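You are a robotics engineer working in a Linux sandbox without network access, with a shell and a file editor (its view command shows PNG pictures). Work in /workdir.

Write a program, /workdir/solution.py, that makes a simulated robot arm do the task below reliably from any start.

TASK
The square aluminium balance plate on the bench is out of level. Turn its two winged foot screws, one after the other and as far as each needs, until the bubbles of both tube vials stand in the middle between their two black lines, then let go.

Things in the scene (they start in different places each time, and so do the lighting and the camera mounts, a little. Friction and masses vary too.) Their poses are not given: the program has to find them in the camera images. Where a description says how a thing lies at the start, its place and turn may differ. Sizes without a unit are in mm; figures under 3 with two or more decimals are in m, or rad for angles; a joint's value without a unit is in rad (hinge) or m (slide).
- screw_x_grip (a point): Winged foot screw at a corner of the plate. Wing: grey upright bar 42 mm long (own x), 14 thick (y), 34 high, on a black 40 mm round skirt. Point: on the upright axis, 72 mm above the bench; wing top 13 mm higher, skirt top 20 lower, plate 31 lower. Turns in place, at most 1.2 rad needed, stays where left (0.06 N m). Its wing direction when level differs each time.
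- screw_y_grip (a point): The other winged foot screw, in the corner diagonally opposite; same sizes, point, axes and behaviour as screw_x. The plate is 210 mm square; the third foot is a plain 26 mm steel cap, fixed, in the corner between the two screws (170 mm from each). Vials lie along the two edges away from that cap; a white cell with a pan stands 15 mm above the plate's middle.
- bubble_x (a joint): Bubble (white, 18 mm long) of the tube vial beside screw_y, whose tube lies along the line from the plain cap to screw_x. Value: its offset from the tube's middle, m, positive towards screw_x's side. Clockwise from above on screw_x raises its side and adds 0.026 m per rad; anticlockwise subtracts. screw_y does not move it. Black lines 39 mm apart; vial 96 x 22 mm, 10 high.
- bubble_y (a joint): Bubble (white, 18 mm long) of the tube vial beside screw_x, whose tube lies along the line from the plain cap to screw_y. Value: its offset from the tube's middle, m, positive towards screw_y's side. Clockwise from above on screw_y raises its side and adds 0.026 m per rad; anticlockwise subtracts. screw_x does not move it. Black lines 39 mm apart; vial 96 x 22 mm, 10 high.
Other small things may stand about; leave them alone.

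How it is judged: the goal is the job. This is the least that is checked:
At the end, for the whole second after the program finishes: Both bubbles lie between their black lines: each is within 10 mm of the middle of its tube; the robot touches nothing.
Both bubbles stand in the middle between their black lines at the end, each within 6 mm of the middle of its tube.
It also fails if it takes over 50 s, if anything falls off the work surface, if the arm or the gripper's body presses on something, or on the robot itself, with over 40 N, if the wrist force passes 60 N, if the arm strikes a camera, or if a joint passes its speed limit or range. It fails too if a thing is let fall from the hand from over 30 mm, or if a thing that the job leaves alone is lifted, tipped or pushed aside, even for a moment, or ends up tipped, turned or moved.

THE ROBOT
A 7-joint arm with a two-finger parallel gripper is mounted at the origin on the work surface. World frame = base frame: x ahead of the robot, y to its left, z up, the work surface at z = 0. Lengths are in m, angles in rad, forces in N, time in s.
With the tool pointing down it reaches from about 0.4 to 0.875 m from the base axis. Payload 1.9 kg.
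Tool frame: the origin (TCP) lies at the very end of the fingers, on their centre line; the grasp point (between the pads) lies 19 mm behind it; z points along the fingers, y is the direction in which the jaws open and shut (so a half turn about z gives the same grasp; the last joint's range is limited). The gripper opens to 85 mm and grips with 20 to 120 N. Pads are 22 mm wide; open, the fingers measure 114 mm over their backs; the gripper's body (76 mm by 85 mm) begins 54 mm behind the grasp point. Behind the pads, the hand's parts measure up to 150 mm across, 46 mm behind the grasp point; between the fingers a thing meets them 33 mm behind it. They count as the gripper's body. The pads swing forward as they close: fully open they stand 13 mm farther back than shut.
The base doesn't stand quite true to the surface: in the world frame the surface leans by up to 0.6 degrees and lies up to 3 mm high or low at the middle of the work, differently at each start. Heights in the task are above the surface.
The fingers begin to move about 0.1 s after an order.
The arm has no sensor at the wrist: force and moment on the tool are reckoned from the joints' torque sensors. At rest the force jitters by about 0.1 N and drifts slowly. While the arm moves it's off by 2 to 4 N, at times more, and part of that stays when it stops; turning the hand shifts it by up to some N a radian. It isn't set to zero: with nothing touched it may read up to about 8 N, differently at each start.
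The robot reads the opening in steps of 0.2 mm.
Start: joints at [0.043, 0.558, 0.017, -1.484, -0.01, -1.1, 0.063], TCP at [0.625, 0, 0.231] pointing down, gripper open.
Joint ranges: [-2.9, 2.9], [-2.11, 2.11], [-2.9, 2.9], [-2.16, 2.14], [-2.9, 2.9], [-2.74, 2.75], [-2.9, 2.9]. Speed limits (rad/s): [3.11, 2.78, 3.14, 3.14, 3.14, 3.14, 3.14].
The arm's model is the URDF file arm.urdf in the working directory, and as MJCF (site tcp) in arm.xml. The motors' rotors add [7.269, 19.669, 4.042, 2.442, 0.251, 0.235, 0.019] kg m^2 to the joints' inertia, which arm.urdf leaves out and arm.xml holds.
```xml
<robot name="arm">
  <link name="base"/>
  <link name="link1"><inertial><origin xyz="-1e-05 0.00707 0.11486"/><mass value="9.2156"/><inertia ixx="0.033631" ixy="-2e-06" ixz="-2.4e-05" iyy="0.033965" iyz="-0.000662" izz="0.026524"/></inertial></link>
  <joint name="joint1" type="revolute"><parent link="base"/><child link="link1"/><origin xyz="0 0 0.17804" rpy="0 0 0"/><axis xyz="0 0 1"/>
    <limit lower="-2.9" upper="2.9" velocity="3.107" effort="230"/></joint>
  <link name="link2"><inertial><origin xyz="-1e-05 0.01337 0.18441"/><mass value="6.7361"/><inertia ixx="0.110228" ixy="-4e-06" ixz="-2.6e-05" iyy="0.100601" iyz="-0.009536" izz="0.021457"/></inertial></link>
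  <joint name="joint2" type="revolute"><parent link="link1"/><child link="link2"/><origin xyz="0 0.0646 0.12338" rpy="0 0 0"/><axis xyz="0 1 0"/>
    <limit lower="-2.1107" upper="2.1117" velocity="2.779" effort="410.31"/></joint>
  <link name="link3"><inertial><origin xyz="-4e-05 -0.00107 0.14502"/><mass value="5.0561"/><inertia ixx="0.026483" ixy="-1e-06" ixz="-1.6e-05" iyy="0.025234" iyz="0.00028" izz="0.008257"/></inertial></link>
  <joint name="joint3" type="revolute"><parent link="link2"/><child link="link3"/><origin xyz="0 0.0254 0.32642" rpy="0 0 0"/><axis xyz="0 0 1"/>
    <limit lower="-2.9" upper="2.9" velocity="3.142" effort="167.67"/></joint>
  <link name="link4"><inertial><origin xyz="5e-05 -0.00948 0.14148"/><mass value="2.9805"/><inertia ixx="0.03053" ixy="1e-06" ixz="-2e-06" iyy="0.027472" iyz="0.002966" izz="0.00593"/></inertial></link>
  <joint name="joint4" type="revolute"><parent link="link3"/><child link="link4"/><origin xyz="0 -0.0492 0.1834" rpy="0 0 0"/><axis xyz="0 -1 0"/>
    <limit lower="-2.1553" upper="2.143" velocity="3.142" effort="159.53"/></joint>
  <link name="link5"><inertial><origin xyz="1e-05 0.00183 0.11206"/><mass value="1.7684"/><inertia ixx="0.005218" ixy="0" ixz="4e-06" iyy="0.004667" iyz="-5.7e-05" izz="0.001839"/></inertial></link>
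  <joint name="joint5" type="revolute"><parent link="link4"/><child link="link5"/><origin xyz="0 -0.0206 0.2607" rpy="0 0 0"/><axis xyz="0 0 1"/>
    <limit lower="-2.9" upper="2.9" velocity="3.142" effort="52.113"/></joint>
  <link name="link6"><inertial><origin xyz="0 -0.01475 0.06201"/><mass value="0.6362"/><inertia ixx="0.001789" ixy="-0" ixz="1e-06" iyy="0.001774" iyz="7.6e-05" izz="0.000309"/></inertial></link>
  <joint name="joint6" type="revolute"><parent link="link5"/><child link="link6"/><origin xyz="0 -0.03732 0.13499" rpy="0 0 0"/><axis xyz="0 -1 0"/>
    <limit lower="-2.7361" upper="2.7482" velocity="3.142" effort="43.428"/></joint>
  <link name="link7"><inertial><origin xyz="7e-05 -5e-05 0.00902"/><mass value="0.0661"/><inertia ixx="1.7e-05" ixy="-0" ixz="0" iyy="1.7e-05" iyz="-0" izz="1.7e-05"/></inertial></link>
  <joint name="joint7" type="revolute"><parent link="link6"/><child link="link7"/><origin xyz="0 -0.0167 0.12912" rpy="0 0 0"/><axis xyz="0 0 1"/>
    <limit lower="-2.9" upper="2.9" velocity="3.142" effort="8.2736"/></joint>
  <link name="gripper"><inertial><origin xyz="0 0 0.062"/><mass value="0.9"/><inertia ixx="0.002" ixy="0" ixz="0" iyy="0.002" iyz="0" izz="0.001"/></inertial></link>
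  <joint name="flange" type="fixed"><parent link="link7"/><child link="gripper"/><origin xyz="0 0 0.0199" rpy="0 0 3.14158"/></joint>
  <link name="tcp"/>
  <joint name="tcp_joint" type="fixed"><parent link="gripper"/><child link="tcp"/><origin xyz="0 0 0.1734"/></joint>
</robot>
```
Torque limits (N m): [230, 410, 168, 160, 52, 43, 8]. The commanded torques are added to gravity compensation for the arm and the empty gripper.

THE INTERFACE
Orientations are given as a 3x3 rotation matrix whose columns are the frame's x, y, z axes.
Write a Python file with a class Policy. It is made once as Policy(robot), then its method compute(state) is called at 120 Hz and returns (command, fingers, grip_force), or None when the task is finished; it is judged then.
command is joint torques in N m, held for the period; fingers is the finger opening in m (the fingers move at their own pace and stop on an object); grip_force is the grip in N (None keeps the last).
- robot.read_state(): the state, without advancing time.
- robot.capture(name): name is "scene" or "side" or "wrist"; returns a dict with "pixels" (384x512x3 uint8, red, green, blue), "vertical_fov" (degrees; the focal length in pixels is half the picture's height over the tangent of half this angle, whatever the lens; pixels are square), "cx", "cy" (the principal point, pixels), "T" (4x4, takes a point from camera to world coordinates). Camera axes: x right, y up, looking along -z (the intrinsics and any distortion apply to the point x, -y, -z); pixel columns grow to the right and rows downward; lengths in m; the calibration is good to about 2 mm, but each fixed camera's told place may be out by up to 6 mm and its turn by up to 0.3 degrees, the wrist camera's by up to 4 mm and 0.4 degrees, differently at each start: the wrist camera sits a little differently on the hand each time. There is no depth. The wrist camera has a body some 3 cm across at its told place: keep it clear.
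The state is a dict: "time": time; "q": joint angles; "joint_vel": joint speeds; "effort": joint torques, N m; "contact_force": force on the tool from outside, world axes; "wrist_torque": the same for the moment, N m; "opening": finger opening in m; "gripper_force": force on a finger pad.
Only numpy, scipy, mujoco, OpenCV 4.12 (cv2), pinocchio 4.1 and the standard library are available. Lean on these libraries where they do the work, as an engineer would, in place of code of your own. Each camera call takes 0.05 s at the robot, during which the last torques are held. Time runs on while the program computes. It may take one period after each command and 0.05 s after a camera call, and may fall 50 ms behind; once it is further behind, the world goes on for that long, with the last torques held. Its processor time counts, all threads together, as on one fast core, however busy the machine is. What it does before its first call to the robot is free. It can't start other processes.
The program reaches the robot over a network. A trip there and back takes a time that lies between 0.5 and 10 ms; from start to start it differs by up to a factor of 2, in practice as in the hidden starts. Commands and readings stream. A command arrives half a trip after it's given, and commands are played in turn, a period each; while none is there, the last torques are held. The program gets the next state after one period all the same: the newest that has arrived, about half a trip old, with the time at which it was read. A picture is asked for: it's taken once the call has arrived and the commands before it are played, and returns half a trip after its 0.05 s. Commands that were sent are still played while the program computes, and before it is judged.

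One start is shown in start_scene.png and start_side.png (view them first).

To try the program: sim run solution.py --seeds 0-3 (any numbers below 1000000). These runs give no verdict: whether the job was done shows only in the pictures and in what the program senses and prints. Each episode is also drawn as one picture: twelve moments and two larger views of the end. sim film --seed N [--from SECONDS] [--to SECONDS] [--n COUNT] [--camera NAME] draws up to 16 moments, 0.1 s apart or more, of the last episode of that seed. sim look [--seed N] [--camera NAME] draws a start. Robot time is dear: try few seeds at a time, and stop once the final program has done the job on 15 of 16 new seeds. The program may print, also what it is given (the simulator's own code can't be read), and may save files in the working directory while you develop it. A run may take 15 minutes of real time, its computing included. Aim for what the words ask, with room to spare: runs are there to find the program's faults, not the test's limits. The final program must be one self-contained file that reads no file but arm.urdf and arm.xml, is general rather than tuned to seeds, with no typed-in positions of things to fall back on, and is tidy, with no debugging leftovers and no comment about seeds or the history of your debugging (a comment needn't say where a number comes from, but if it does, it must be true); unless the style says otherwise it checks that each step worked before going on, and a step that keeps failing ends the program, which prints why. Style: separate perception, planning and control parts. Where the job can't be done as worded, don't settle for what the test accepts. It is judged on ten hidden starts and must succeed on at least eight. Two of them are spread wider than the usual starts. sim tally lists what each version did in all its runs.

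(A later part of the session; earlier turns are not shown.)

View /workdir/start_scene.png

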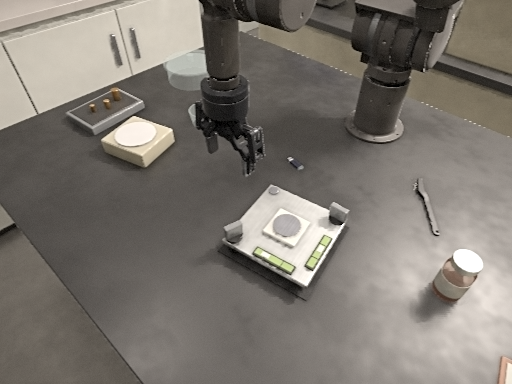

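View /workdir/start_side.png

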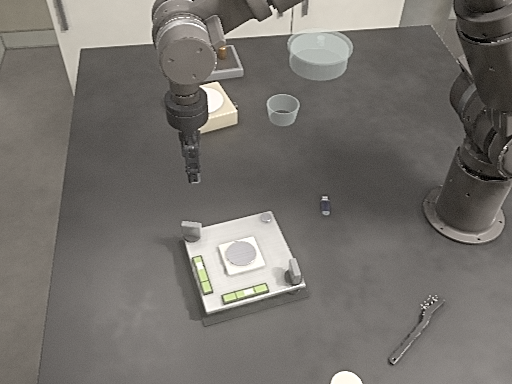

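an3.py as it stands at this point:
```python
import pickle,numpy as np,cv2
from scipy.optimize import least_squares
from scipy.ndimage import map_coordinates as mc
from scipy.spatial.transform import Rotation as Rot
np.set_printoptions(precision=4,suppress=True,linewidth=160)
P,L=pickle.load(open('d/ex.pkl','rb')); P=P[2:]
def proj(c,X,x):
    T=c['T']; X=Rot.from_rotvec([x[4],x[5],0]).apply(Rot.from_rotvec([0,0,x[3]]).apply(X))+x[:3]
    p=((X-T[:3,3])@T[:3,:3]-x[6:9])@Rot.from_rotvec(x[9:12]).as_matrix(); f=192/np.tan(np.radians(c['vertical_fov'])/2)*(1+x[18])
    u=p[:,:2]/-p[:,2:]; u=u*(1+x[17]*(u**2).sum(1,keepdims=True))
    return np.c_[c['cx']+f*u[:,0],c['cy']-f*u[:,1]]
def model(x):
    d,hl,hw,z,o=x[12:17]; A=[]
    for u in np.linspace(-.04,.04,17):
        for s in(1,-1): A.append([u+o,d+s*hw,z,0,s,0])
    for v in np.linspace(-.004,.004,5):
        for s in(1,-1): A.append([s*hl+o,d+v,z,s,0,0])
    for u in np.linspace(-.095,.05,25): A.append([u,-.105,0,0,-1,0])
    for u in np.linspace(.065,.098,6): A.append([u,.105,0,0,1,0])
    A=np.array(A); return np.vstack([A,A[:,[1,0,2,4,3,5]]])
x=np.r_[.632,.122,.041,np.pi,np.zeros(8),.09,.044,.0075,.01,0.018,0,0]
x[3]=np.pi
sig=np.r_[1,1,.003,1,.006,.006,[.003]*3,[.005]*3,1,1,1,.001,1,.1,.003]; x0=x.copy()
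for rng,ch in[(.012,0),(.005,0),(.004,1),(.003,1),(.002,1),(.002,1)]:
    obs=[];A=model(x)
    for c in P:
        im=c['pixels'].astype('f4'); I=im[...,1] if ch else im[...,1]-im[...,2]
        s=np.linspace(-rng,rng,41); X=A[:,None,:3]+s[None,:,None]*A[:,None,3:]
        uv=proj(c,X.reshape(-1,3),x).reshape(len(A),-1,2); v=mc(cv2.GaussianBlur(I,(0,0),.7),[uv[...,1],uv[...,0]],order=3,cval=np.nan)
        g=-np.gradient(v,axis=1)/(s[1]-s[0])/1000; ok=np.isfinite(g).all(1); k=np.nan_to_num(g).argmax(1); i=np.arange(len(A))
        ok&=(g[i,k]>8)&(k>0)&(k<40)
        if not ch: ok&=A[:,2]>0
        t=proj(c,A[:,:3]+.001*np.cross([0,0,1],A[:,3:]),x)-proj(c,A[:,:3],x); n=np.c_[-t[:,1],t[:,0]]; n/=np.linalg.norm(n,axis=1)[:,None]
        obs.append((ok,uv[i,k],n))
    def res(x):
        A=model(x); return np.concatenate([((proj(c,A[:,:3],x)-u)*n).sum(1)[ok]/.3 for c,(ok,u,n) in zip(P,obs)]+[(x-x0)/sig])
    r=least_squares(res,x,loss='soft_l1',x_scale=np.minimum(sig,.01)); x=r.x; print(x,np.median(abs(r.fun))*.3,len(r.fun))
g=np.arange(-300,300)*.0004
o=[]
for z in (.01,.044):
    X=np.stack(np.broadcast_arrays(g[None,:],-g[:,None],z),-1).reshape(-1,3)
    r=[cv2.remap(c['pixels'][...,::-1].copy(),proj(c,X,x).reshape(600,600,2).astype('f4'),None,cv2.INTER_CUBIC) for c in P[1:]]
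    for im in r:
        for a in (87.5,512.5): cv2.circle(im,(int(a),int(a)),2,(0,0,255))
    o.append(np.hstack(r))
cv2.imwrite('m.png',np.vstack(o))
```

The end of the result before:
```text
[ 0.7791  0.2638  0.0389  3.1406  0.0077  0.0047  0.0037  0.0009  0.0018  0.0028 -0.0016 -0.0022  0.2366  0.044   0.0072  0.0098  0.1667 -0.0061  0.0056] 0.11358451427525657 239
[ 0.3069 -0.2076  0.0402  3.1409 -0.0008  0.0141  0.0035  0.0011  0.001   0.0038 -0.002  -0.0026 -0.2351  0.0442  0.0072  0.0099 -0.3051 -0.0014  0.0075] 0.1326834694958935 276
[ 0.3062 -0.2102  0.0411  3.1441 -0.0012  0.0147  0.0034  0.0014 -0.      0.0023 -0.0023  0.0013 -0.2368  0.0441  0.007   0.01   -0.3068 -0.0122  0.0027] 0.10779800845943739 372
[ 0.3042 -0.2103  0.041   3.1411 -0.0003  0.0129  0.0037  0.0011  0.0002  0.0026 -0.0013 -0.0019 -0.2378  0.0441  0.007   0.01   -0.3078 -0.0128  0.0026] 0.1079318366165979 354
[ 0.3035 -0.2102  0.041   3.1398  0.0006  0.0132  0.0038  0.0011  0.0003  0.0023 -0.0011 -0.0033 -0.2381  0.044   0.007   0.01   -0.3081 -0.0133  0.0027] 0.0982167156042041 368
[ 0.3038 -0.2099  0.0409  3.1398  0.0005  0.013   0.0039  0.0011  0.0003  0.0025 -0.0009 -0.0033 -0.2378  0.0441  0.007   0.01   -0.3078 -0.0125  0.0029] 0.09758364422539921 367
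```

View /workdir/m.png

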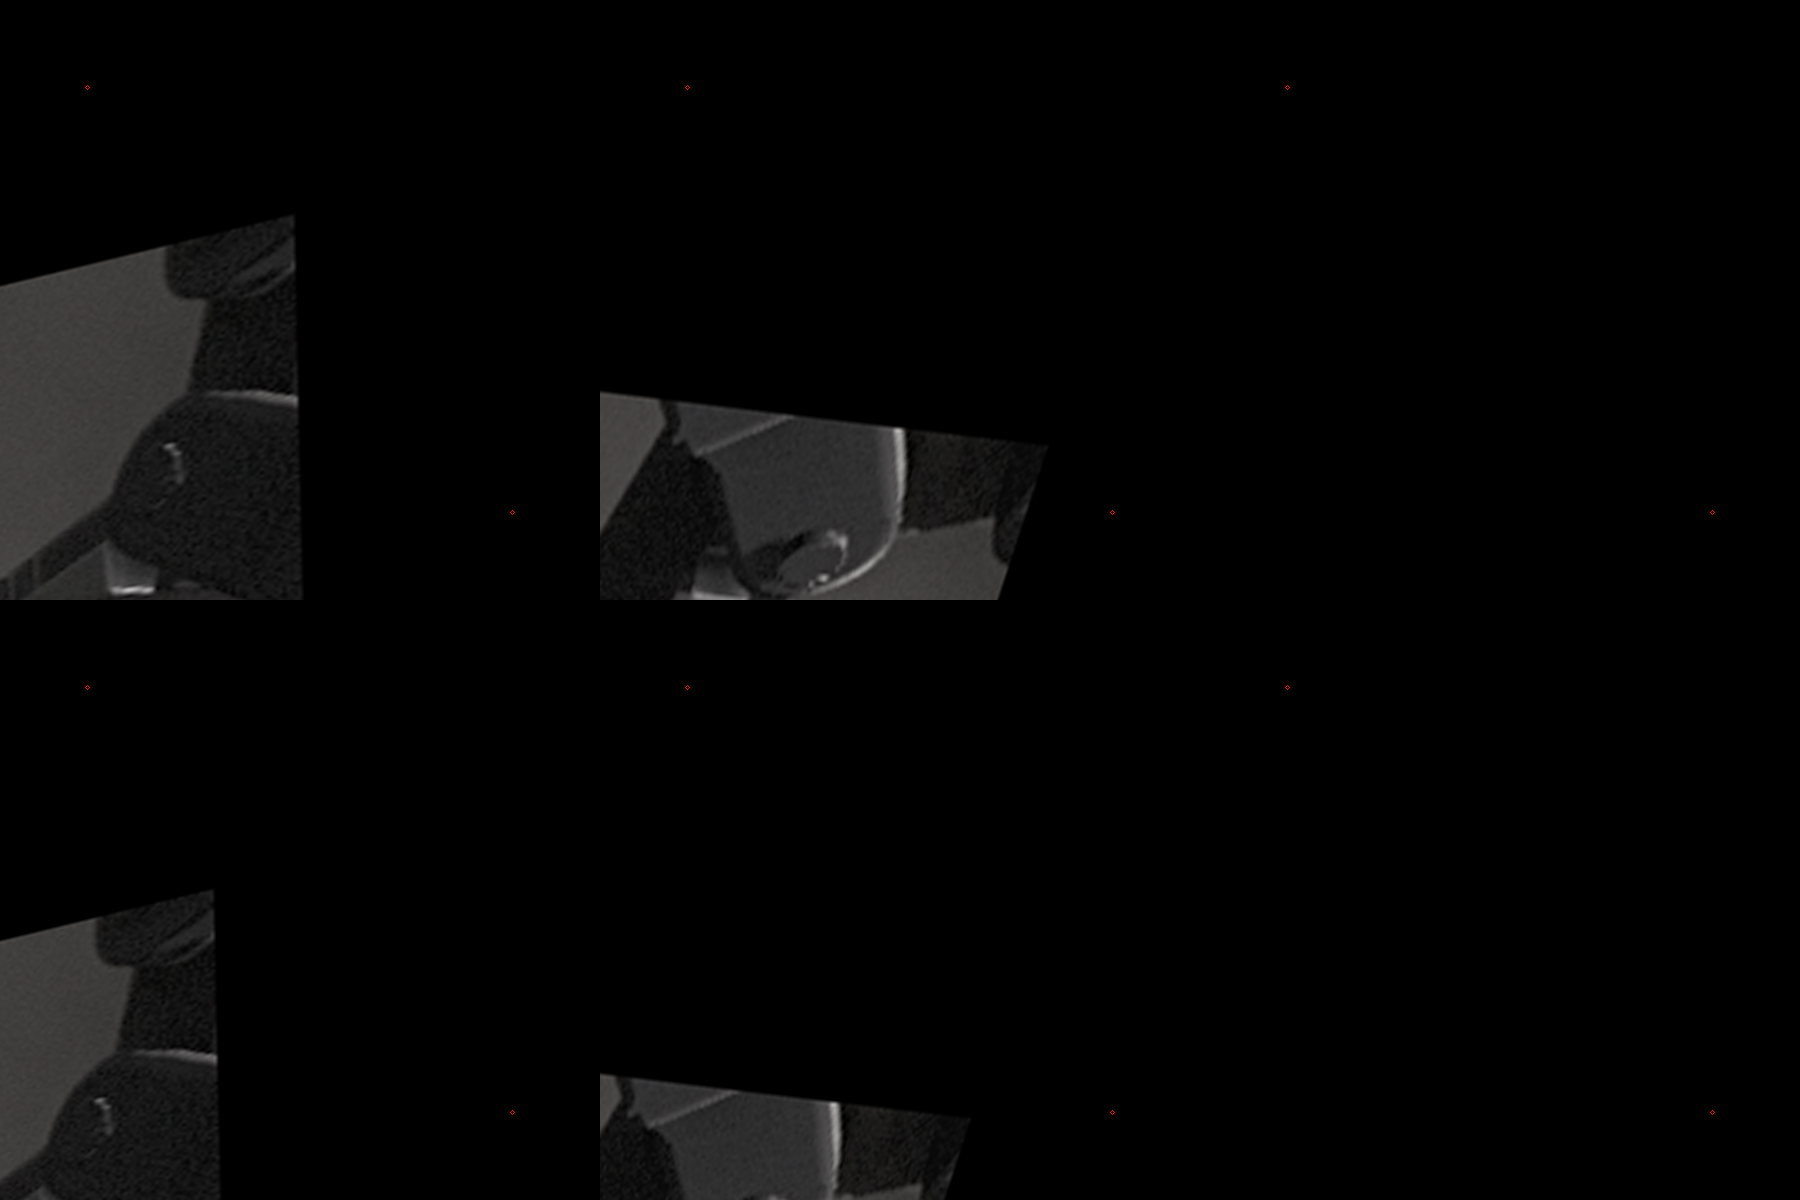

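```bash
cd /workdir; sed -i 's/1,1,1,.001,1,.1,.003\]/.003,1,1,.001,.003,.1,.003]/; s/.09,.044,.0075,.01,0.018/.09,.044,.007,.01,0.02/' an3.py; python an3.py
```

View /workdir/m.png

```text
[ 0.6322  0.1174  0.0389  3.1406 -0.0005  0.0091  0.0037  0.0003  0.0024  0.0032 -0.0013 -0.0033  0.09    0.0442  0.0071  0.0098  0.02   -0.0104  0.0048] 0.17325760629717935 251
[ 0.6323  0.1173  0.0386  3.141   0.0008  0.0099  0.0035  0.0005  0.0025  0.0032 -0.0021 -0.0024  0.09    0.0442  0.0072  0.0098  0.02   -0.0071  0.005 ] 0.12740928496014292 276
[ 0.6319  0.1169  0.0365  3.144   0.0138 -0.0003  0.0028  0.0019 -0.0043  0.002  -0.0046  0.0022  0.0897  0.0442  0.0071  0.0105  0.0195 -0.004  -0.0124] 0.25368611014894693 591
[ 0.6319  0.1167  0.0368  3.1413  0.0145 -0.0007  0.003   0.0016 -0.0041  0.0025 -0.0039 -0.0007  0.0895  0.0442  0.007   0.0109  0.0194 -0.0019 -0.0124] 0.239785034596181 571
[ 0.6317  0.1165  0.0382  3.1405  0.0149 -0.0011  0.003   0.0012 -0.0029  0.0022 -0.0037 -0.0019  0.0892  0.0441  0.007   0.0111  0.0192 -0.0008 -0.012 ] 0.22646217181053707 583
[ 0.6317  0.1165  0.038   3.1406  0.015  -0.0015  0.003   0.0013 -0.0029  0.0023 -0.0038 -0.0019  0.0892  0.0441  0.007   0.0112  0.0192 -0.0011 -0.0117] 0.2301527530508878 583
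```

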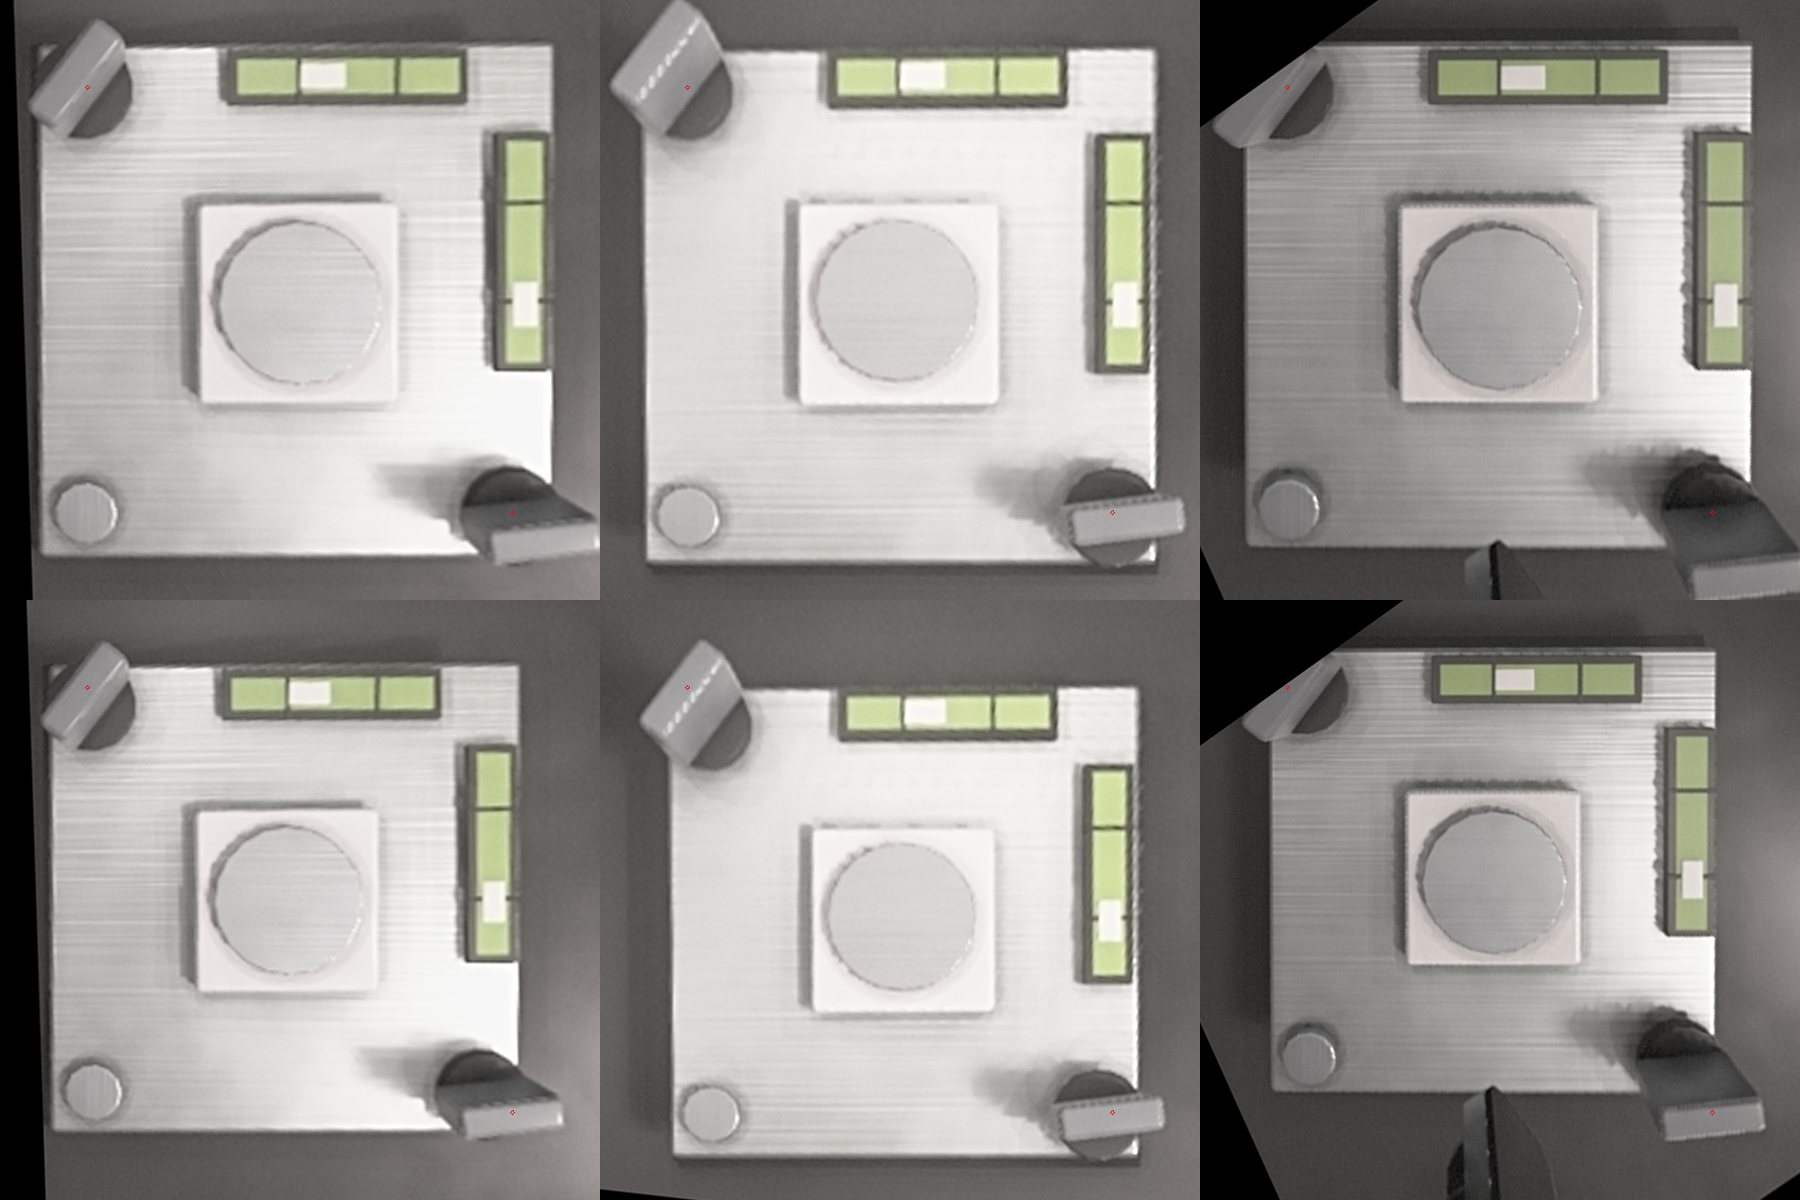

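```bash
cd /workdir; cat >> an3.py <<'E'
x=np.r_[0.6323,0.1173,0.0409,3.1398,0.0005,0.013,0.0039,0.0011,0.0003,0.0025,-0.0009,-0.0033,.09,.044,.007,.01,.02,-.0125,.0029]
A=model(x)
for c,(ok,u,n) in zip(P,obs):
    r=((proj(c,A[:,:3],x)-u)*n).sum(1); r[~ok]=np.nan
    print([np.round(np.nanmedian(r[a+o:b+o:s]),2).item() for o in(0,75) for a,b,s in[(0,34,2),(1,34,2),(34,44,2),(35,44,2),(44,52,1),(52,60,1),(60,69,1),(69,75,1)]])
E
python an3.py 2>/dev/null| tail -4
```

```text
[-0.29, 0.66, 1.84, -0.67, nan, nan, 1.7, -0.59, 2.09, -1.46, -0.83, 1.88, -0.66, -0.47, 1.24, 1.94]
[0.74, -0.51, 0.75, -0.21, 1.05, 1.73, 1.98, 2.02, 1.13, -1.26, 0.19, 0.28, 1.21, 1.38, 1.47, 1.71]
[1.33, -1.35, 0.3, 0.6, 2.1, 2.19, 2.01, 1.72, 0.53, -0.68, 0.92, -0.63, 1.58, 1.82, 1.68, 1.5]
[0.2, 0.28, 1.43, 0.43, 1.14, 1.59, 2.24, -0.18, 1.8, -1.49, -0.54, 1.93, 0.73, 0.79, 2.44, 2.78]
```

```bash
cd /workdir; python - <<'E'
s=open('an3.py').read()
s=s.replace('[u,-.105,','[u,-x[19],').replace('[u,.105,','[u,x[19],').replace('0.02,0,0]','0.02,0,0,.104]').replace('.1,.003]','.1,.003,.003]')
s='\n'.join(l for l in s.split('\n') if not l.startswith('x=np.r_[0.6323'))
open('an3.py','w').write(s)
E
python an3.py 2>/dev/null
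```

```text
[ 0.6322  0.1174  0.0389  3.1406 -0.0005  0.0091  0.0037  0.0003  0.0024  0.0032 -0.0013 -0.0033  0.09    0.0442  0.0071  0.0098  0.02   -0.0104  0.0048
  0.104 ] 0.1729915949573497 252
[ 0.6323  0.1173  0.0386  3.141   0.0008  0.0099  0.0035  0.0005  0.0025  0.0032 -0.0021 -0.0024  0.09    0.0442  0.0072  0.0098  0.02   -0.0071  0.005
  0.104 ] 0.12699221014897755 277
[ 0.6324  0.1175  0.0411  3.1446 -0.0027  0.0042  0.0029  0.0017 -0.0013  0.0009 -0.0043  0.0024  0.0903  0.0442  0.007   0.0063  0.0202  0.0033 -0.006
  0.1033] 0.20317691167877552 596
[ 0.6325  0.1174  0.0414  3.1425 -0.0037  0.0051  0.0031  0.0016 -0.0017  0.0009 -0.0038  0.0001  0.0903  0.0441  0.007   0.0064  0.0202  0.0061 -0.0078
  0.1033] 0.1789210925022449 574
[ 0.6326  0.1174  0.0413  3.1413 -0.004   0.0062  0.0031  0.0016 -0.0019  0.0011 -0.0036 -0.0013  0.0903  0.0441  0.007   0.0064  0.0202  0.0072 -0.0078
  0.1032] 0.18497802418409892 590
[ 0.6326  0.1174  0.0413  3.1413 -0.0042  0.0062  0.003   0.0016 -0.0019  0.0012 -0.0037 -0.0014  0.0903  0.0441  0.007   0.0064  0.0202  0.0073 -0.008
  0.1032] 0.19370029867612412 588
[0.11, -0.0, 0.2, -0.0, nan, nan, 1.01, 0.35, -0.1, 0.48, -0.01, 0.21, -0.93, -1.07, 0.15, -0.32]
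[-0.11, 0.11, -0.0, -0.21, -0.31, 0.06, 0.2, -0.2, -0.18, -0.13, -0.57, -0.09, 0.01, 0.06, 0.12, -0.17]
[0.16, -0.34, 0.09, -0.1, 0.21, 0.22, -0.0, -0.04, -0.18, -0.29, -0.18, -0.3, 0.2, 0.18, -0.01, -0.39]
[0.16, 0.12, 0.38, 0.3, -0.16, -0.1, 0.1, 0.55, -0.14, 0.13, -0.26, 0.09, -0.24, -0.4, 1.25, 0.23]
```

```bash
cd /workdir; cat > solution.py <<'E'
"""Levels the balance plate by turning its two winged foot screws.

The plate is found by its green vials and surveyed with the wrist camera. Each screw is then gripped
and turned as far as its bubble asks, and the bubble is read again before the program goes on.

Plate frame: origin in the middle of the top face, z up, x from the plain cap towards screw_x and
y from the cap towards screw_y. An "axis" is 0 for screw_x with bubble_x and 1 for the y pair.
"""
import cv2
import mujoco
import numpy as np
from scipy.interpolate import CubicSpline
from scipy.ndimage import gaussian_filter1d, map_coordinates
from scipy.optimize import least_squares
from scipy.spatial.transform import Rotation

cv2.setNumThreads(1)

PERIOD = 1 / 120
UP = np.array([0.0, 0.0, 1.0])

# The balance plate, in the plate frame.
PLATE_HEIGHT = 0.041
PLATE_HALF = 0.105
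SCREWS = np.array([[0.085, -0.085, 0.0], [-0.085, 0.085, 0.0]])
WING_HALF = np.array([0.021, 0.007])
WING_BOTTOM, WING_TOP = 0.011, 0.044
VIALS = np.array([[0.020, 0.090, 0.010], [0.090, 0.020, 0.010]])
WINDOW_HALF = np.array([0.044, 0.007])  # the green part of a vial
BUBBLE_LENGTH = 0.018
BUBBLE_PER_RAD = 0.026
SCREW_NAMES = ("screw_x", "screw_y")


class StepFailed(Exception):
    """A step did not work; the message says why."""


def about_z(angle):
    return Rotation.from_rotvec(angle * UP).as_matrix()


# ---------------------------------------------------------------------------------------------
# Perception
# ---------------------------------------------------------------------------------------------

class View:
    """One picture with its camera geometry."""

    def __init__(self, shot):
        rgb = shot["pixels"].astype(np.float32)
        red, green, blue = cv2.split(rgb)
        self.greenness = np.clip(np.minimum(3 * (green - red), green - blue) / (green + 20) / 0.25, 0, 1)
        self.light = cv2.GaussianBlur(green, (0, 0), 0.7)
        self.blue = blue
        pose = np.asarray(shot["T"])
        self.rotation, self.position = pose[:3, :3], pose[:3, 3]
        self.focal = rgb.shape[0] / 2 / np.tan(np.radians(shot["vertical_fov"]) / 2)
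        self.principal = np.array([shot["cx"], shot["cy"]])

    def project(self, points, mount=None):
        """Pixels of world points; `mount` is the camera's shift and turn from its told pose."""
        local = (points - self.position) @ self.rotation
        if mount is not None:
            local = (local - mount[:3]) @ cv2.Rodrigues(mount[3:])[0]
        depth = np.maximum(-local[..., 2:], 1e-3)
        return self.principal + self.focal * local[..., :2] * [1, -1] / depth


def sample(image, pixels):
    """Image values at sub-pixel places, NaN outside the picture."""
    return map_coordinates(image, [pixels[..., 1], pixels[..., 0]], order=1, cval=np.nan)


def vial_points(axis, along, across):
    """Plate-frame points on the top of a vial, from coordinates about its middle."""
    along, across = np.broadcast_arrays(along, across)
    return VIALS[axis] + along[..., None] * np.eye(3)[axis] + across[..., None] * np.eye(3)[1 - axis]


def search_plate(views, centre, reach, cell):
    """Rough (x, y, yaw) of the plate: two green vials on a light square, matched in a top view."""
    def top_grid(half_width):
        ticks = cell * np.arange(-round(half_width / cell), round(half_width / cell) + 1)
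        return np.stack(np.meshgrid(ticks, ticks, [0.0]), -1)[:, :, 0]

    half_template = 1.6 * PLATE_HALF
    ground = top_grid(reach + half_template) + [*centre, PLATE_HEIGHT + VIALS[0, 2]]
    layers = []
    for view in views:
        pixels = view.project(ground)
        layers.append(np.dstack([sample(view.greenness, pixels), sample(view.light, pixels) / 255]))
    seen = np.maximum(np.isfinite(layers).sum(0), 1)
    top_view = (np.nansum(layers, 0) / seen).astype(np.float32)

    best_score, best = -np.inf, None
    grid = top_grid(half_template)
    for yaw in np.radians(np.arange(0, 360, 5)):
        local = grid @ about_z(yaw)
        vials = sum((abs(local[..., k] - VIALS[k, k]) < WINDOW_HALF[0])
                    & (abs(local[..., 1 - k] - VIALS[k, 1 - k]) < WINDOW_HALF[1]) for k in (0, 1))
        extent = abs(local).max(-1)
        inside, rim = extent < PLATE_HALF, (extent >= PLATE_HALF) & (extent < PLATE_HALF + 0.02)
        square = inside / inside.sum() - rim / rim.sum()
        template = np.dstack([vials / vials.sum() - inside / inside.sum(), 0.5 * square])
        scores = cv2.matchTemplate(top_view, template.astype(np.float32), cv2.TM_CCORR)
        _, score, _, (column, row) = cv2.minMaxLoc(scores)
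        if score > best_score:
            margin = len(grid) // 2
            best_score, best = score, np.array([*ground[row + margin, column + margin, :2], yaw])
    return best if best_score > 0.25 else None


class PlateModel:
    """The plate's pose and the wrist camera's mounting error, fitted together to the vials' edges."""

    # Parameters: position (3), lean (2), yaw, camera shift (3), camera turn (3).
    PRIOR_SIGMA = np.array([0.05, 0.05, 0.002, 0.005, 0.005, 0.5] + [0.0025] * 3 + [0.004] * 3)
    EDGE_SIGMA = 0.5  # pixels

    def __init__(self, x, y, yaw):
        self.prior = np.r_[x, y, PLATE_HEIGHT, 0, 0, yaw, np.zeros(6)]
        self.params = self.prior.copy()
        points, normals = [], []
        for axis in (0, 1):
            for side in (1, -1):
                points += [vial_points(axis, np.linspace(-0.04, 0.04, 14), side * WINDOW_HALF[1]),
                           vial_points(axis, side * WINDOW_HALF[0], np.linspace(-0.004, 0.004, 5))]
                normals += [side * np.eye(3)[1 - axis]] * 14 + [side * np.eye(3)[axis]] * 5
        self.edge_points, self.edge_normals = np.vstack(points), np.array(normals)

    @property
    def yaw(self):
        return self.params[5]

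    def to_world(self, points, params=None):
        params = self.params if params is None else params
        rotation = cv2.Rodrigues(np.r_[params[3:5], 0.0])[0] @ cv2.Rodrigues(params[5] * UP)[0]
        return points @ rotation.T + params[:3]

    def project(self, view, points, params=None):
        params = self.params if params is None else params
        return view.project(self.to_world(points, params), params[6:])

    def fit(self, views, rough=False):
        """Refines the parameters; returns the share of the vials' edge points that agree with them."""
        passes = [(0.012, True), (0.005, True)] if rough else []
        for reach, by_colour in passes + [(0.003, False), (0.002, False)]:
            matches = [(view, *self._match_edges(view, reach, by_colour)) for view in views]

            def misfit(params):
                return np.concatenate([((self.project(view, points, params) - pixels) * normals).sum(1)
                                       for view, points, pixels, normals in matches])

            self.params = least_squares(
                lambda params: np.r_[misfit(params) / self.EDGE_SIGMA, (params - self.prior) / self.PRIOR_SIGMA],
                self.params, loss="soft_l1", x_scale=0.005, max_nfev=8).x
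        return np.sum(abs(misfit(self.params)) < 1.0) / (len(views) * len(self.edge_points))

    def _match_edges(self, view, reach, by_colour):
        """Edge points that were found within `reach`, their pixels and the edges' normals in the picture."""
        steps = np.linspace(-reach, reach, 41)
        pixels = self.project(view, self.edge_points[:, None] + steps[:, None] * self.edge_normals[:, None])
        values = sample(view.greenness, pixels) if by_colour else sample(view.light, pixels) / 100
        fall = -gaussian_filter1d(values, 1.5, axis=1, order=1) / (steps[1] - steps[0]) * 0.001
        peak, rows = np.nan_to_num(fall).argmax(1), np.arange(len(fall))
        found = np.isfinite(fall).all(1) & (fall[rows, peak] > 0.06) & (peak > 0) & (peak < len(steps) - 1)
        tangents = (self.project(view, self.edge_points + 0.001 * np.cross(UP, self.edge_normals))
                    - self.project(view, self.edge_points))
        normals = tangents[:, ::-1] * [1, -1] / np.linalg.norm(tangents, axis=1, keepdims=True)
        return self.edge_points[found], pixels[rows, peak][found], normals[found]


def read_bubble(plate, view, axis):
    """The bubble's offset from the middle of its tube, or None if this view does not show it clearly."""
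    step = 0.0002
    along = step * np.arange(-250, 251)
    pixels = plate.project(view, vial_points(axis, along[:, None], np.linspace(-0.003, 0.003, 7)))
    light, blue, greenness = (sample(image, pixels).mean(1) for image in (view.light, view.blue, view.greenness))
    if not np.isfinite(light).all():
        return None

    rise = np.gradient(gaussian_filter1d(light, 2))
    ends = []
    for side in (-1, 1):
        near = abs(along - side * WINDOW_HALF[0]) < 0.003
        ends.append(along[near][np.argmax(-side * rise[near])])
    if abs(ends[1] - ends[0] - 2 * WINDOW_HALF[0]) > 0.002:
        return None

    # The bubble is a stretch that is much bluer than the liquid; the black lines are levelled out.
    window = abs(along) < WINDOW_HALF[0] - 0.001
    liquid = np.median(blue[window])
    excess = np.where(window, np.maximum(blue - liquid, 0), 0)
    rough = along[np.argmax(np.convolve(excess, np.ones(round(BUBBLE_LENGTH / step)), "same"))]
    core = abs(along - rough) < BUBBLE_LENGTH / 2 - 0.003
    around = abs(along - rough) < BUBBLE_LENGTH / 2 + 0.003
    contrast = np.median(excess[core])
    white = along[around & (excess > contrast / 2)]
    if contrast < 0.15 * liquid or len(white) < 2 or abs(np.ptp(white) - BUBBLE_LENGTH) > 0.003:
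        return None
    if np.mean(greenness[window & ~around] > 0.3) < 0.75:
        return None
    return (white[0] + white[-1]) / 2 - np.mean(ends)


def wing_edges(eye):
    """Sample points and directions of the edges of a wing seen from `eye`, all in the wing's frame."""
    corners = np.c_[WING_HALF * [[1, 1], [-1, 1], [-1, -1], [1, -1]], np.zeros(4)]
    normals = np.array([[0, 1, 0], [-1, 0, 0], [0, -1, 0], [1, 0, 0]])
    facing = ((eye - corners) * normals).sum(1) > 0
    segments = []
    for k in range(4):
        first, second = corners[k], corners[(k + 1) % 4]
        segments.append((first + WING_TOP * UP, second + WING_TOP * UP))
        if facing[k]:
            segments.append((first + WING_BOTTOM * UP, second + WING_BOTTOM * UP))
    points, directions = [], []
    for first, second in segments:
        length = np.linalg.norm(second - first)
        count = round(length / 0.002)
        points.append(np.linspace(first, second, count + 2)[1:-1])
        directions.append(np.tile((second - first) / length, (count, 1)))
    return np.vstack(points), np.vstack(directions)


def read_wing(plate, views, axis, near=None):
    """World direction of a wing's long side (up to a half turn), or None if it does not stand out.

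    Every direction is scored by how well the picture's edges run along the wing's outline.
    """
    angles = np.radians(np.arange(0, 180, 2.0)) if near is None else near - plate.yaw + np.radians(np.arange(-10, 10.1, 0.5))
    scores = np.zeros(len(angles))
    for view in views:
        tone = np.log(cv2.GaussianBlur(view.light, (0, 0), 1.0) + 20)
        slopes = [cv2.Sobel(tone, cv2.CV_32F, 1 - k, k, scale=1 / 8) for k in (0, 1)]
        eye = (view.position - plate.to_world(SCREWS[axis])) @ about_z(plate.yaw)
        for index, angle in enumerate(angles):
            turn = about_z(angle)
            points, directions = wing_edges(eye @ turn)
            pixels, ahead = plate.project(view, np.stack([points, points + 0.001 * directions]) @ turn.T + SCREWS[axis])
            tx, ty = ((ahead - pixels) / np.linalg.norm(ahead - pixels, axis=1, keepdims=True)).T
            gx, gy = (np.nan_to_num(sample(slope, pixels)) for slope in slopes)
            across, along = abs(gx * ty - gy * tx), abs(gx * tx + gy * ty)
            scores[index] += np.mean((across - 2 * along) / (np.hypot(gx, gy) + 0.03)) / len(views)
    scores = gaussian_filter1d(scores, 1.0, mode="wrap" if near is None else "nearest")
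    return plate.yaw + angles[scores.argmax()] if scores.max() > 0.1 else None


# ---------------------------------------------------------------------------------------------
# Planning
# ---------------------------------------------------------------------------------------------

class Arm:
    """The arm's kinematics and dynamics. A pose is (x, y, z, yaw) of the TCP with the tool pointing down."""

    DOWN = np.diag([1.0, -1.0, -1.0])
    MOVING = [0, 1, 3, 4, 5, 6]  # joint 3 stays put, which keeps the elbow up

    def __init__(self):
        self.model = mujoco.MjModel.from_xml_path("arm.xml")
        self.model.opt.gravity[:] = 0  # the robot compensates gravity itself
        self.data = mujoco.MjData(self.model)

    def forward(self, q):
        self.data.qpos[:] = q
        mujoco.mj_kinematics(self.model, self.data)
        return self.data.site_xpos[0].copy(), self.data.site_xmat[0].reshape(3, 3).copy()

    def pose(self, q):
        """The pose at `q`, with the yaw counted on through the last joint's whole range."""
        position, rotation = self.forward(q)
        rough = np.arctan2(position[1], position[0]) - q[6]
        return np.r_[position, rough + (np.arctan2(rotation[1, 0], rotation[0, 0]) - rough + np.pi) % (2 * np.pi) - np.pi]

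    def jacobian(self, q):
        self.forward(q)
        mujoco.mj_comPos(self.model, self.data)
        jacobian = np.zeros((6, 7))
        mujoco.mj_jacSite(self.model, self.data, jacobian[:3], jacobian[3:], 0)
        return jacobian

    def inverse(self, pose, q):
        q, wanted = q.copy(), about_z(pose[3]) @ self.DOWN
        for _ in range(20):
            position, rotation = self.forward(q)
            error = np.r_[pose[:3] - position, Rotation.from_matrix(wanted @ rotation.T).as_rotvec()]
            if np.linalg.norm(error) < 1e-5:
                if np.all(abs(q) < self.model.jnt_range[:, 1] - 0.04):
                    return q
                break
            q[self.MOVING] += np.linalg.solve(self.jacobian(q)[:, self.MOVING], error)
        raise StepFailed(f"the pose {np.round(pose, 3)} is out of reach")

    def clearance(self, q, point):
        """Distance from a point to the arm's centre line."""
        tcp, _ = self.forward(q)
        joints = np.vstack([self.data.xpos, tcp])
        return np.linalg.norm(np.linspace(joints[:-1], joints[1:], 6) - point, axis=-1).min()

    def inertial_torque(self, q, velocity, acceleration):
        self.data.qpos[:], self.data.qvel[:], self.data.qacc[:] = q, velocity, acceleration
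        mujoco.mj_inverse(self.model, self.data)
        return self.data.qfrc_inverse.copy()


class Planner:
    """Chooses the hand's poses and the joint paths between them."""

    VIEW_HEIGHT = 0.22    # TCP above the plate, for pictures of the whole of it
    HOVER_HEIGHT = 0.080  # clear of the wings
    GRIP_HEIGHT = 0.021   # pads on the wing, finger ends clear of the skirt
    JOINT_SPEED = np.array([1.0, 1.0, 1.0, 1.2, 1.5, 1.5, 2.0])
    CAMERA_CLEARANCE = 0.14

    def __init__(self, arm):
        self.arm = arm
        self.cameras = []

    def view_pose(self, centre, swing):
        """Above the plate's middle, with the hand turned by `swing` from the middle of its range."""
        return np.r_[centre[:2], PLATE_HEIGHT + self.VIEW_HEIGHT, np.arctan2(centre[1], centre[0]) + swing]

    @staticmethod
    def screw_pose(plate, axis, height, yaw):
        return np.r_[plate.to_world(SCREWS[axis])[:2], plate.to_world(SCREWS[axis])[2] + height, yaw]

    @staticmethod
    def grip_yaw(plate, axis, wing, turn):
        """Of the two grips on a wing, the one whose turn stays nearest the middle of the last joint's range."""
        x, y, _ = plate.to_world(SCREWS[axis])
        return wing + np.pi * round((np.arctan2(y, x) - wing - turn / 2) / np.pi)

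    def line(self, q, goal, speed, turn_speed):
        """Joint positions, speeds and accelerations, one row per period, for a straight move of the TCP."""
        start = self.arm.pose(q)
        shares, knots = np.linspace(0, 1, 9), [q]
        for share in shares[1:]:
            knots.append(self.arm.inverse(start + share * (goal - start), knots[-1]))
            if any(self.arm.clearance(knots[-1], camera) < self.CAMERA_CLEARANCE for camera in self.cameras):
                raise StepFailed("the move would take the arm too near a camera")
        path = CubicSpline(shares, knots)
        duration = max(0.4, 1.875 * max(np.linalg.norm(goal[:3] - start[:3]) / speed,
                                        abs(goal[3] - start[3]) / turn_speed,
                                        np.max(abs(path(shares, 1)) / self.JOINT_SPEED)))
        ease = np.polynomial.Polynomial([0, 0, 0, 10, -15, 6])
        phase = np.linspace(0, 1, round(duration / PERIOD) + 1)
        share = ease(phase)
        rate, gain = ease.deriv(1)(phase)[:, None] / duration, ease.deriv(2)(phase)[:, None] / duration ** 2
        return path(share), path(share, 1) * rate, path(share, 2) * rate ** 2 + path(share, 1) * gain


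# ---------------------------------------------------------------------------------------------
# Control
# ---------------------------------------------------------------------------------------------

class Controller:
    """Joint servo and gripper. Its actions are generators that yield one torque command per period."""

    STIFFNESS = np.array([4000, 8000, 3000, 2500, 280, 200, 15.0])
    DAMPING = np.array([280, 650, 150, 130, 12, 9, 0.6])
    DRY_FRICTION = np.array([14, 22, 10, 14, 4.3, 2.0, 0.57])
    VISCOUS_FRICTION = np.array([12, 20, 10, 6, 1.3, 0.5, 0.27])
    FRICTION_SHARE = 0.75
    INTEGRAL_RATE = 5.0
    FULLY_OPEN = 0.085

    def __init__(self, arm):
        self.arm = arm
        self.state = None
        self.target = None
        self.integral = np.zeros(7)
        self.fingers = self.FULLY_OPEN

    def _servo(self, q, velocity=np.zeros(7), acceleration=np.zeros(7)):
        self.target = q
        error = q - self.state["q"]
        limit = 0.6 * self.DRY_FRICTION
        self.integral = np.clip(self.integral + self.INTEGRAL_RATE * self.STIFFNESS * error * PERIOD, -limit, limit)
        friction = self.DRY_FRICTION * np.tanh((velocity + 10 * error) / 0.006) + self.VISCOUS_FRICTION * velocity
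        return (self.arm.inertial_torque(self.state["q"], velocity, acceleration) + self.FRICTION_SHARE * friction
                + self.STIFFNESS * error + self.DAMPING * (velocity - self.state["joint_vel"]) + self.integral)

    def follow(self, trajectory, force_limit):
        """Tracks a trajectory and settles at its end; stops if the force on the tool changes too much."""
        unloaded = np.array(self.state["contact_force"])
        force = np.zeros(3)
        for q, velocity, acceleration in zip(*trajectory):
            force += 0.3 * (self.state["contact_force"] - unloaded - force)
            if np.linalg.norm(force) > force_limit:
                yield from self.rest(0.2)
                raise StepFailed(f"the hand met a force of {np.linalg.norm(force):.0f} N")
            yield self._servo(q, velocity, acceleration)
        jacobian = self.arm.jacobian(self.target)
        for _ in range(round(0.4 / PERIOD)):
            error = jacobian @ (self.target - self.state["q"])
            if np.linalg.norm(error[:3]) < 0.0003 and np.linalg.norm(error[3:]) < 0.004:
                break
            yield self._servo(self.target)
        yield from self.rest(0.05)
        if np.linalg.norm(error[:3]) > 0.004 or np.linalg.norm(error[3:]) > 0.04:
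            raise StepFailed("the hand did not arrive where it was sent")

    def rest(self, duration):
        """Leaves the arm to gravity compensation and joint friction, which hold it during pauses."""
        self.integral[:] = 0
        for _ in range(round(duration / PERIOD)):
            yield np.zeros(7)

    def move_fingers(self, opening):
        """Moves the fingers and waits until they stand still."""
        self.fingers = opening
        yield from self.rest(0.2)
        for _ in range(20):
            before = self.state["opening"]
            yield from self.rest(0.1)
            if abs(self.state["opening"] - before) < 0.0003:
                break


# ---------------------------------------------------------------------------------------------
# The task
# ---------------------------------------------------------------------------------------------

class Policy:
    CENTRED = 0.002       # a bubble this near the middle needs no more turning
    TRIES = 3
    TIME_LIMIT = 50.0
    TIME_PER_TRY = 10.0
    APPROACH_OPENING = 0.045
    GRIP_FORCE = 25.0

    def __init__(self, robot):
        self.robot = robot
        self.arm = Arm()
        self.planner = Planner(self.arm)
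        self.control = Controller(self.arm)
        self.plate = None
        self.views = []           # wrist pictures of the whole plate
        self.current = [[], []]   # for each axis, those taken since its screw was last touched
        self.steps = self._run()

    def compute(self, state):
        self.control.state = state
        torque = next(self.steps, None)
        return None if torque is None else (torque, self.control.fingers, self.GRIP_FORCE)

    def _run(self):
        try:
            yield from self.control.rest(PERIOD)
            yield from self._survey()
            for axis in (0, 1):
                yield from self._level(axis)
            offsets = []
            for axis in (0, 1):
                offsets.append((yield from self._bubble(axis)))
            print(f"Done: the bubbles stand {1000 * offsets[0]:+.1f} and {1000 * offsets[1]:+.1f} mm from the middle.")
        except StepFailed as failure:
            print(f"Stopped: {failure}.")

    def _move(self, goal, speed=0.4, turn_speed=2.0, force_limit=25.0):
        trajectory = self.planner.line(np.array(self.control.state["q"]), goal, speed, turn_speed)
        yield from self.control.follow(trajectory, force_limit)

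    def _capture(self, camera):
        return View(self.robot.capture(camera))

    def _look(self, centre, swing):
        """Takes a wrist picture of the whole plate."""
        self.control.fingers = Controller.FULLY_OPEN
        yield from self._move(self.planner.view_pose(centre, swing))
        view = self._capture("wrist")
        for views in (self.views, *self.current):
            views.append(view)

    def _survey(self):
        """Finds the plate with the fixed cameras, then measures its pose from above."""
        fixed = [self._capture("scene"), self._capture("side")]
        self.planner.cameras = [view.position for view in fixed]
        below_hand = self.arm.pose(self.control.state["q"])[:2]
        rough = search_plate(fixed, below_hand, reach=0.35, cell=0.005)
        yield from self.control.rest(0.05)
        centre = below_hand if rough is None else rough[:2]
        for _ in range(self.TRIES):
            self.views, self.current = [], [[], []]
            for swing in (-1.4, 0.0, 1.4):
                yield from self._look(centre, swing)
            rough = search_plate(self.views, centre, reach=0.15, cell=0.004)
            if rough is not None:
                self.plate = PlateModel(*rough)
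                agreement = self.plate.fit(self.views, rough=True)
                yield from self.control.rest(0.05)
                if agreement > 0.6 and np.linalg.norm(rough[:2] - centre) < 0.04:
                    return
                centre = rough[:2]
        raise StepFailed("the plate's vials were not found in the pictures")

    def _measure(self, reading, what):
        """Returns `reading()`, looking from other sides for as long as it gives None."""
        for swing in (0.7, -0.7, -2.0, None):
            value = reading()
            yield from self.control.rest(0.05)
            if value is not None:
                return value
            if swing is None or self.control.state["time"] > self.TIME_LIMIT - 4:
                break
            yield from self._look(self.plate.to_world(np.zeros(3)), swing)
        raise StepFailed(f"{what} cannot be made out")

    def _bubble(self, axis):
        def reading():
            offsets = [read_bubble(self.plate, view, axis) for view in self.current[axis]]
            offsets = [offset for offset in offsets if offset is not None]
            return np.median(offsets) if offsets else None
        return (yield from self._measure(reading, f"the bubble of {SCREW_NAMES[axis]}"))

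    def _level(self, axis):
        """Turns one screw until its bubble is seen in the middle."""
        name = SCREW_NAMES[axis]
        for tries in range(self.TRIES + 1):
            offset = yield from self._bubble(axis)
            print(f"{name}: bubble at {1000 * offset:+.1f} mm")
            if abs(offset) < self.CENTRED:
                return
            if tries == self.TRIES or self.control.state["time"] > self.TIME_LIMIT - self.TIME_PER_TRY:
                raise StepFailed(f"the bubble of {name} is still {1000 * offset:+.1f} mm off after {tries} tries")
            wing = yield from self._measure(lambda: read_wing(self.plate, self.current[axis], axis), f"the wing of {name}")
            try:
                yield from self._turn_screw(axis, wing, offset / BUBBLE_PER_RAD)
            except StepFailed as failure:
                print(f"{name}: {failure}")
            self.current[axis] = []
            yield from self._let_go()
            yield from self._look(self.plate.to_world(np.zeros(3)), np.clip(-self.control.state["q"][6], -2, 2))

    def _turn_screw(self, axis, wing, turn):
        """Grips a wing and turns it anticlockwise by `turn`."""
        def pose(height, yaw):
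            return self.planner.screw_pose(self.plate, axis, height, yaw)

        yaw = self.planner.grip_yaw(self.plate, axis, wing, turn)
        self.control.fingers = self.APPROACH_OPENING
        yield from self._move(pose(Planner.HOVER_HEIGHT, yaw))
        yaw = read_wing(self.plate, [self._capture("wrist")], axis, near=yaw)
        yield from self.control.rest(0.05)
        if yaw is None:
            raise StepFailed("the wing is not seen between the fingers")
        yield from self._move(pose(Planner.GRIP_HEIGHT, yaw), speed=0.12, force_limit=15.0)
        yield from self.control.move_fingers(0.0)
        opening = self.control.state["opening"]
        if abs(opening - 2 * WING_HALF[1]) > 0.004:
            raise StepFailed(f"the fingers closed to {1000 * opening:.0f} mm, which is not the wing's thickness")
        yield from self._move(pose(Planner.GRIP_HEIGHT, yaw + turn), turn_speed=1.2, force_limit=30.0)

    def _let_go(self):
        """Opens the fingers and lifts them clear of the wings."""
        yield from self.control.move_fingers(self.APPROACH_OPENING)
        if self.control.state["opening"] < self.APPROACH_OPENING - 0.005:
            raise StepFailed("the fingers do not open")
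        pose = self.arm.pose(self.control.state["q"])
        pose[2] = max(pose[2], PLATE_HEIGHT + Planner.HOVER_HEIGHT)
        yield from self._move(pose, speed=0.2, force_limit=40.0)
E
cat > devtail.py <<'E'

import pickle as _pk, time as _t, os as _os
_P=Policy
class Policy(_P):
    def __init__(s,robot):
        super().__init__(robot); s.shots=[]; s.log=[]
    def _capture(s,camera):
        c=s.robot.capture(camera); s.shots.append(dict(c,name=camera,time=s.control.state['time'])); return View(c)
    def _turn_screw(s,axis,wing,turn):
        print('  t %.1f wing %.3f turn %.3f'%(s.control.state['time'],wing,turn))
        yield from super()._turn_screw(axis,wing,turn)
        st=s.control.state
        print('  end yaw-turn mod pi',(s.arm.pose(st['q'])[3]-turn-wing+1.57)%np.pi-1.57,'F',np.round(st['contact_force'],1),'open',st['opening'])
    def compute(s,st):
        r=super().compute(st)
        if r is None:
            if s.plate is not None: print(np.round(s.plate.params,4).tolist())
            _pk.dump((s.shots,np.array(s.log),None if s.plate is None else s.plate.params),open('d/r%d.pkl'%_t.time_ns(),'wb'))
        else:
            tg=s.control.target if s.control.target is not None else st['q']
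            s.log.append(np.r_[st['time'],tg,st['q'],st['joint_vel'],r[0],st['contact_force'],st['opening'],st['gripper_force']])
        return r
E
cat > off.py <<'E'
import pickle,time,numpy as np
from solution import *
P,L=pickle.load(open('d/ex.pkl','rb')); V=[View(p) for p in P]
t=time.process_time(); r=search_plate(V[:2],[.625,0],.35,.005); print(r,time.process_time()-t)
t=time.process_time(); r=search_plate(V[3:],r[:2],.15,.004); print(r,time.process_time()-t)
t=time.process_time(); m=PlateModel(*r); print(m.fit(V[3:],True),m.params.round(4),time.process_time()-t)
for a in (0,1):
    t=time.process_time(); print([read_bubble(m,v,a) for v in V[2:]],read_wing(m,V[3:],a),time.process_time()-t,[read_wing(m,[v],a) for v in V[2:]])
E
python off.py
```

```text
[0.635      0.125      3.14159265] 0.16966341499999993
[0.631      0.121      3.14159265] 0.1340449880000001
0.9824561403508771 [ 6.3220e-01  1.1750e-01  3.9900e-02 -0.0000e+00  5.3000e-03  3.1438e+00
  3.5000e-03  3.0000e-04  1.9000e-03  2.5000e-03 -2.2000e-03  2.0000e-04] 0.041746153999999924
[np.float64(-0.009700000000000002), np.float64(-0.0098), np.float64(-0.010000000000000004), np.float64(-0.009899999999999997)] 3.24856693891945 0.06154204600000002 [None, np.float64(3.2834735239593367), np.float64(3.24856693891945), np.float64(3.1787537688396768)]
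[np.float64(-0.021200000000000004), np.float64(-0.020900000000000002), np.float64(-0.020499999999999997), np.float64(-0.0211)] 4.051418394836841 0.060297626000000104 [np.float64(4.051418394836841), np.float64(4.051418394836841), np.float64(4.051418394836841), None]
```

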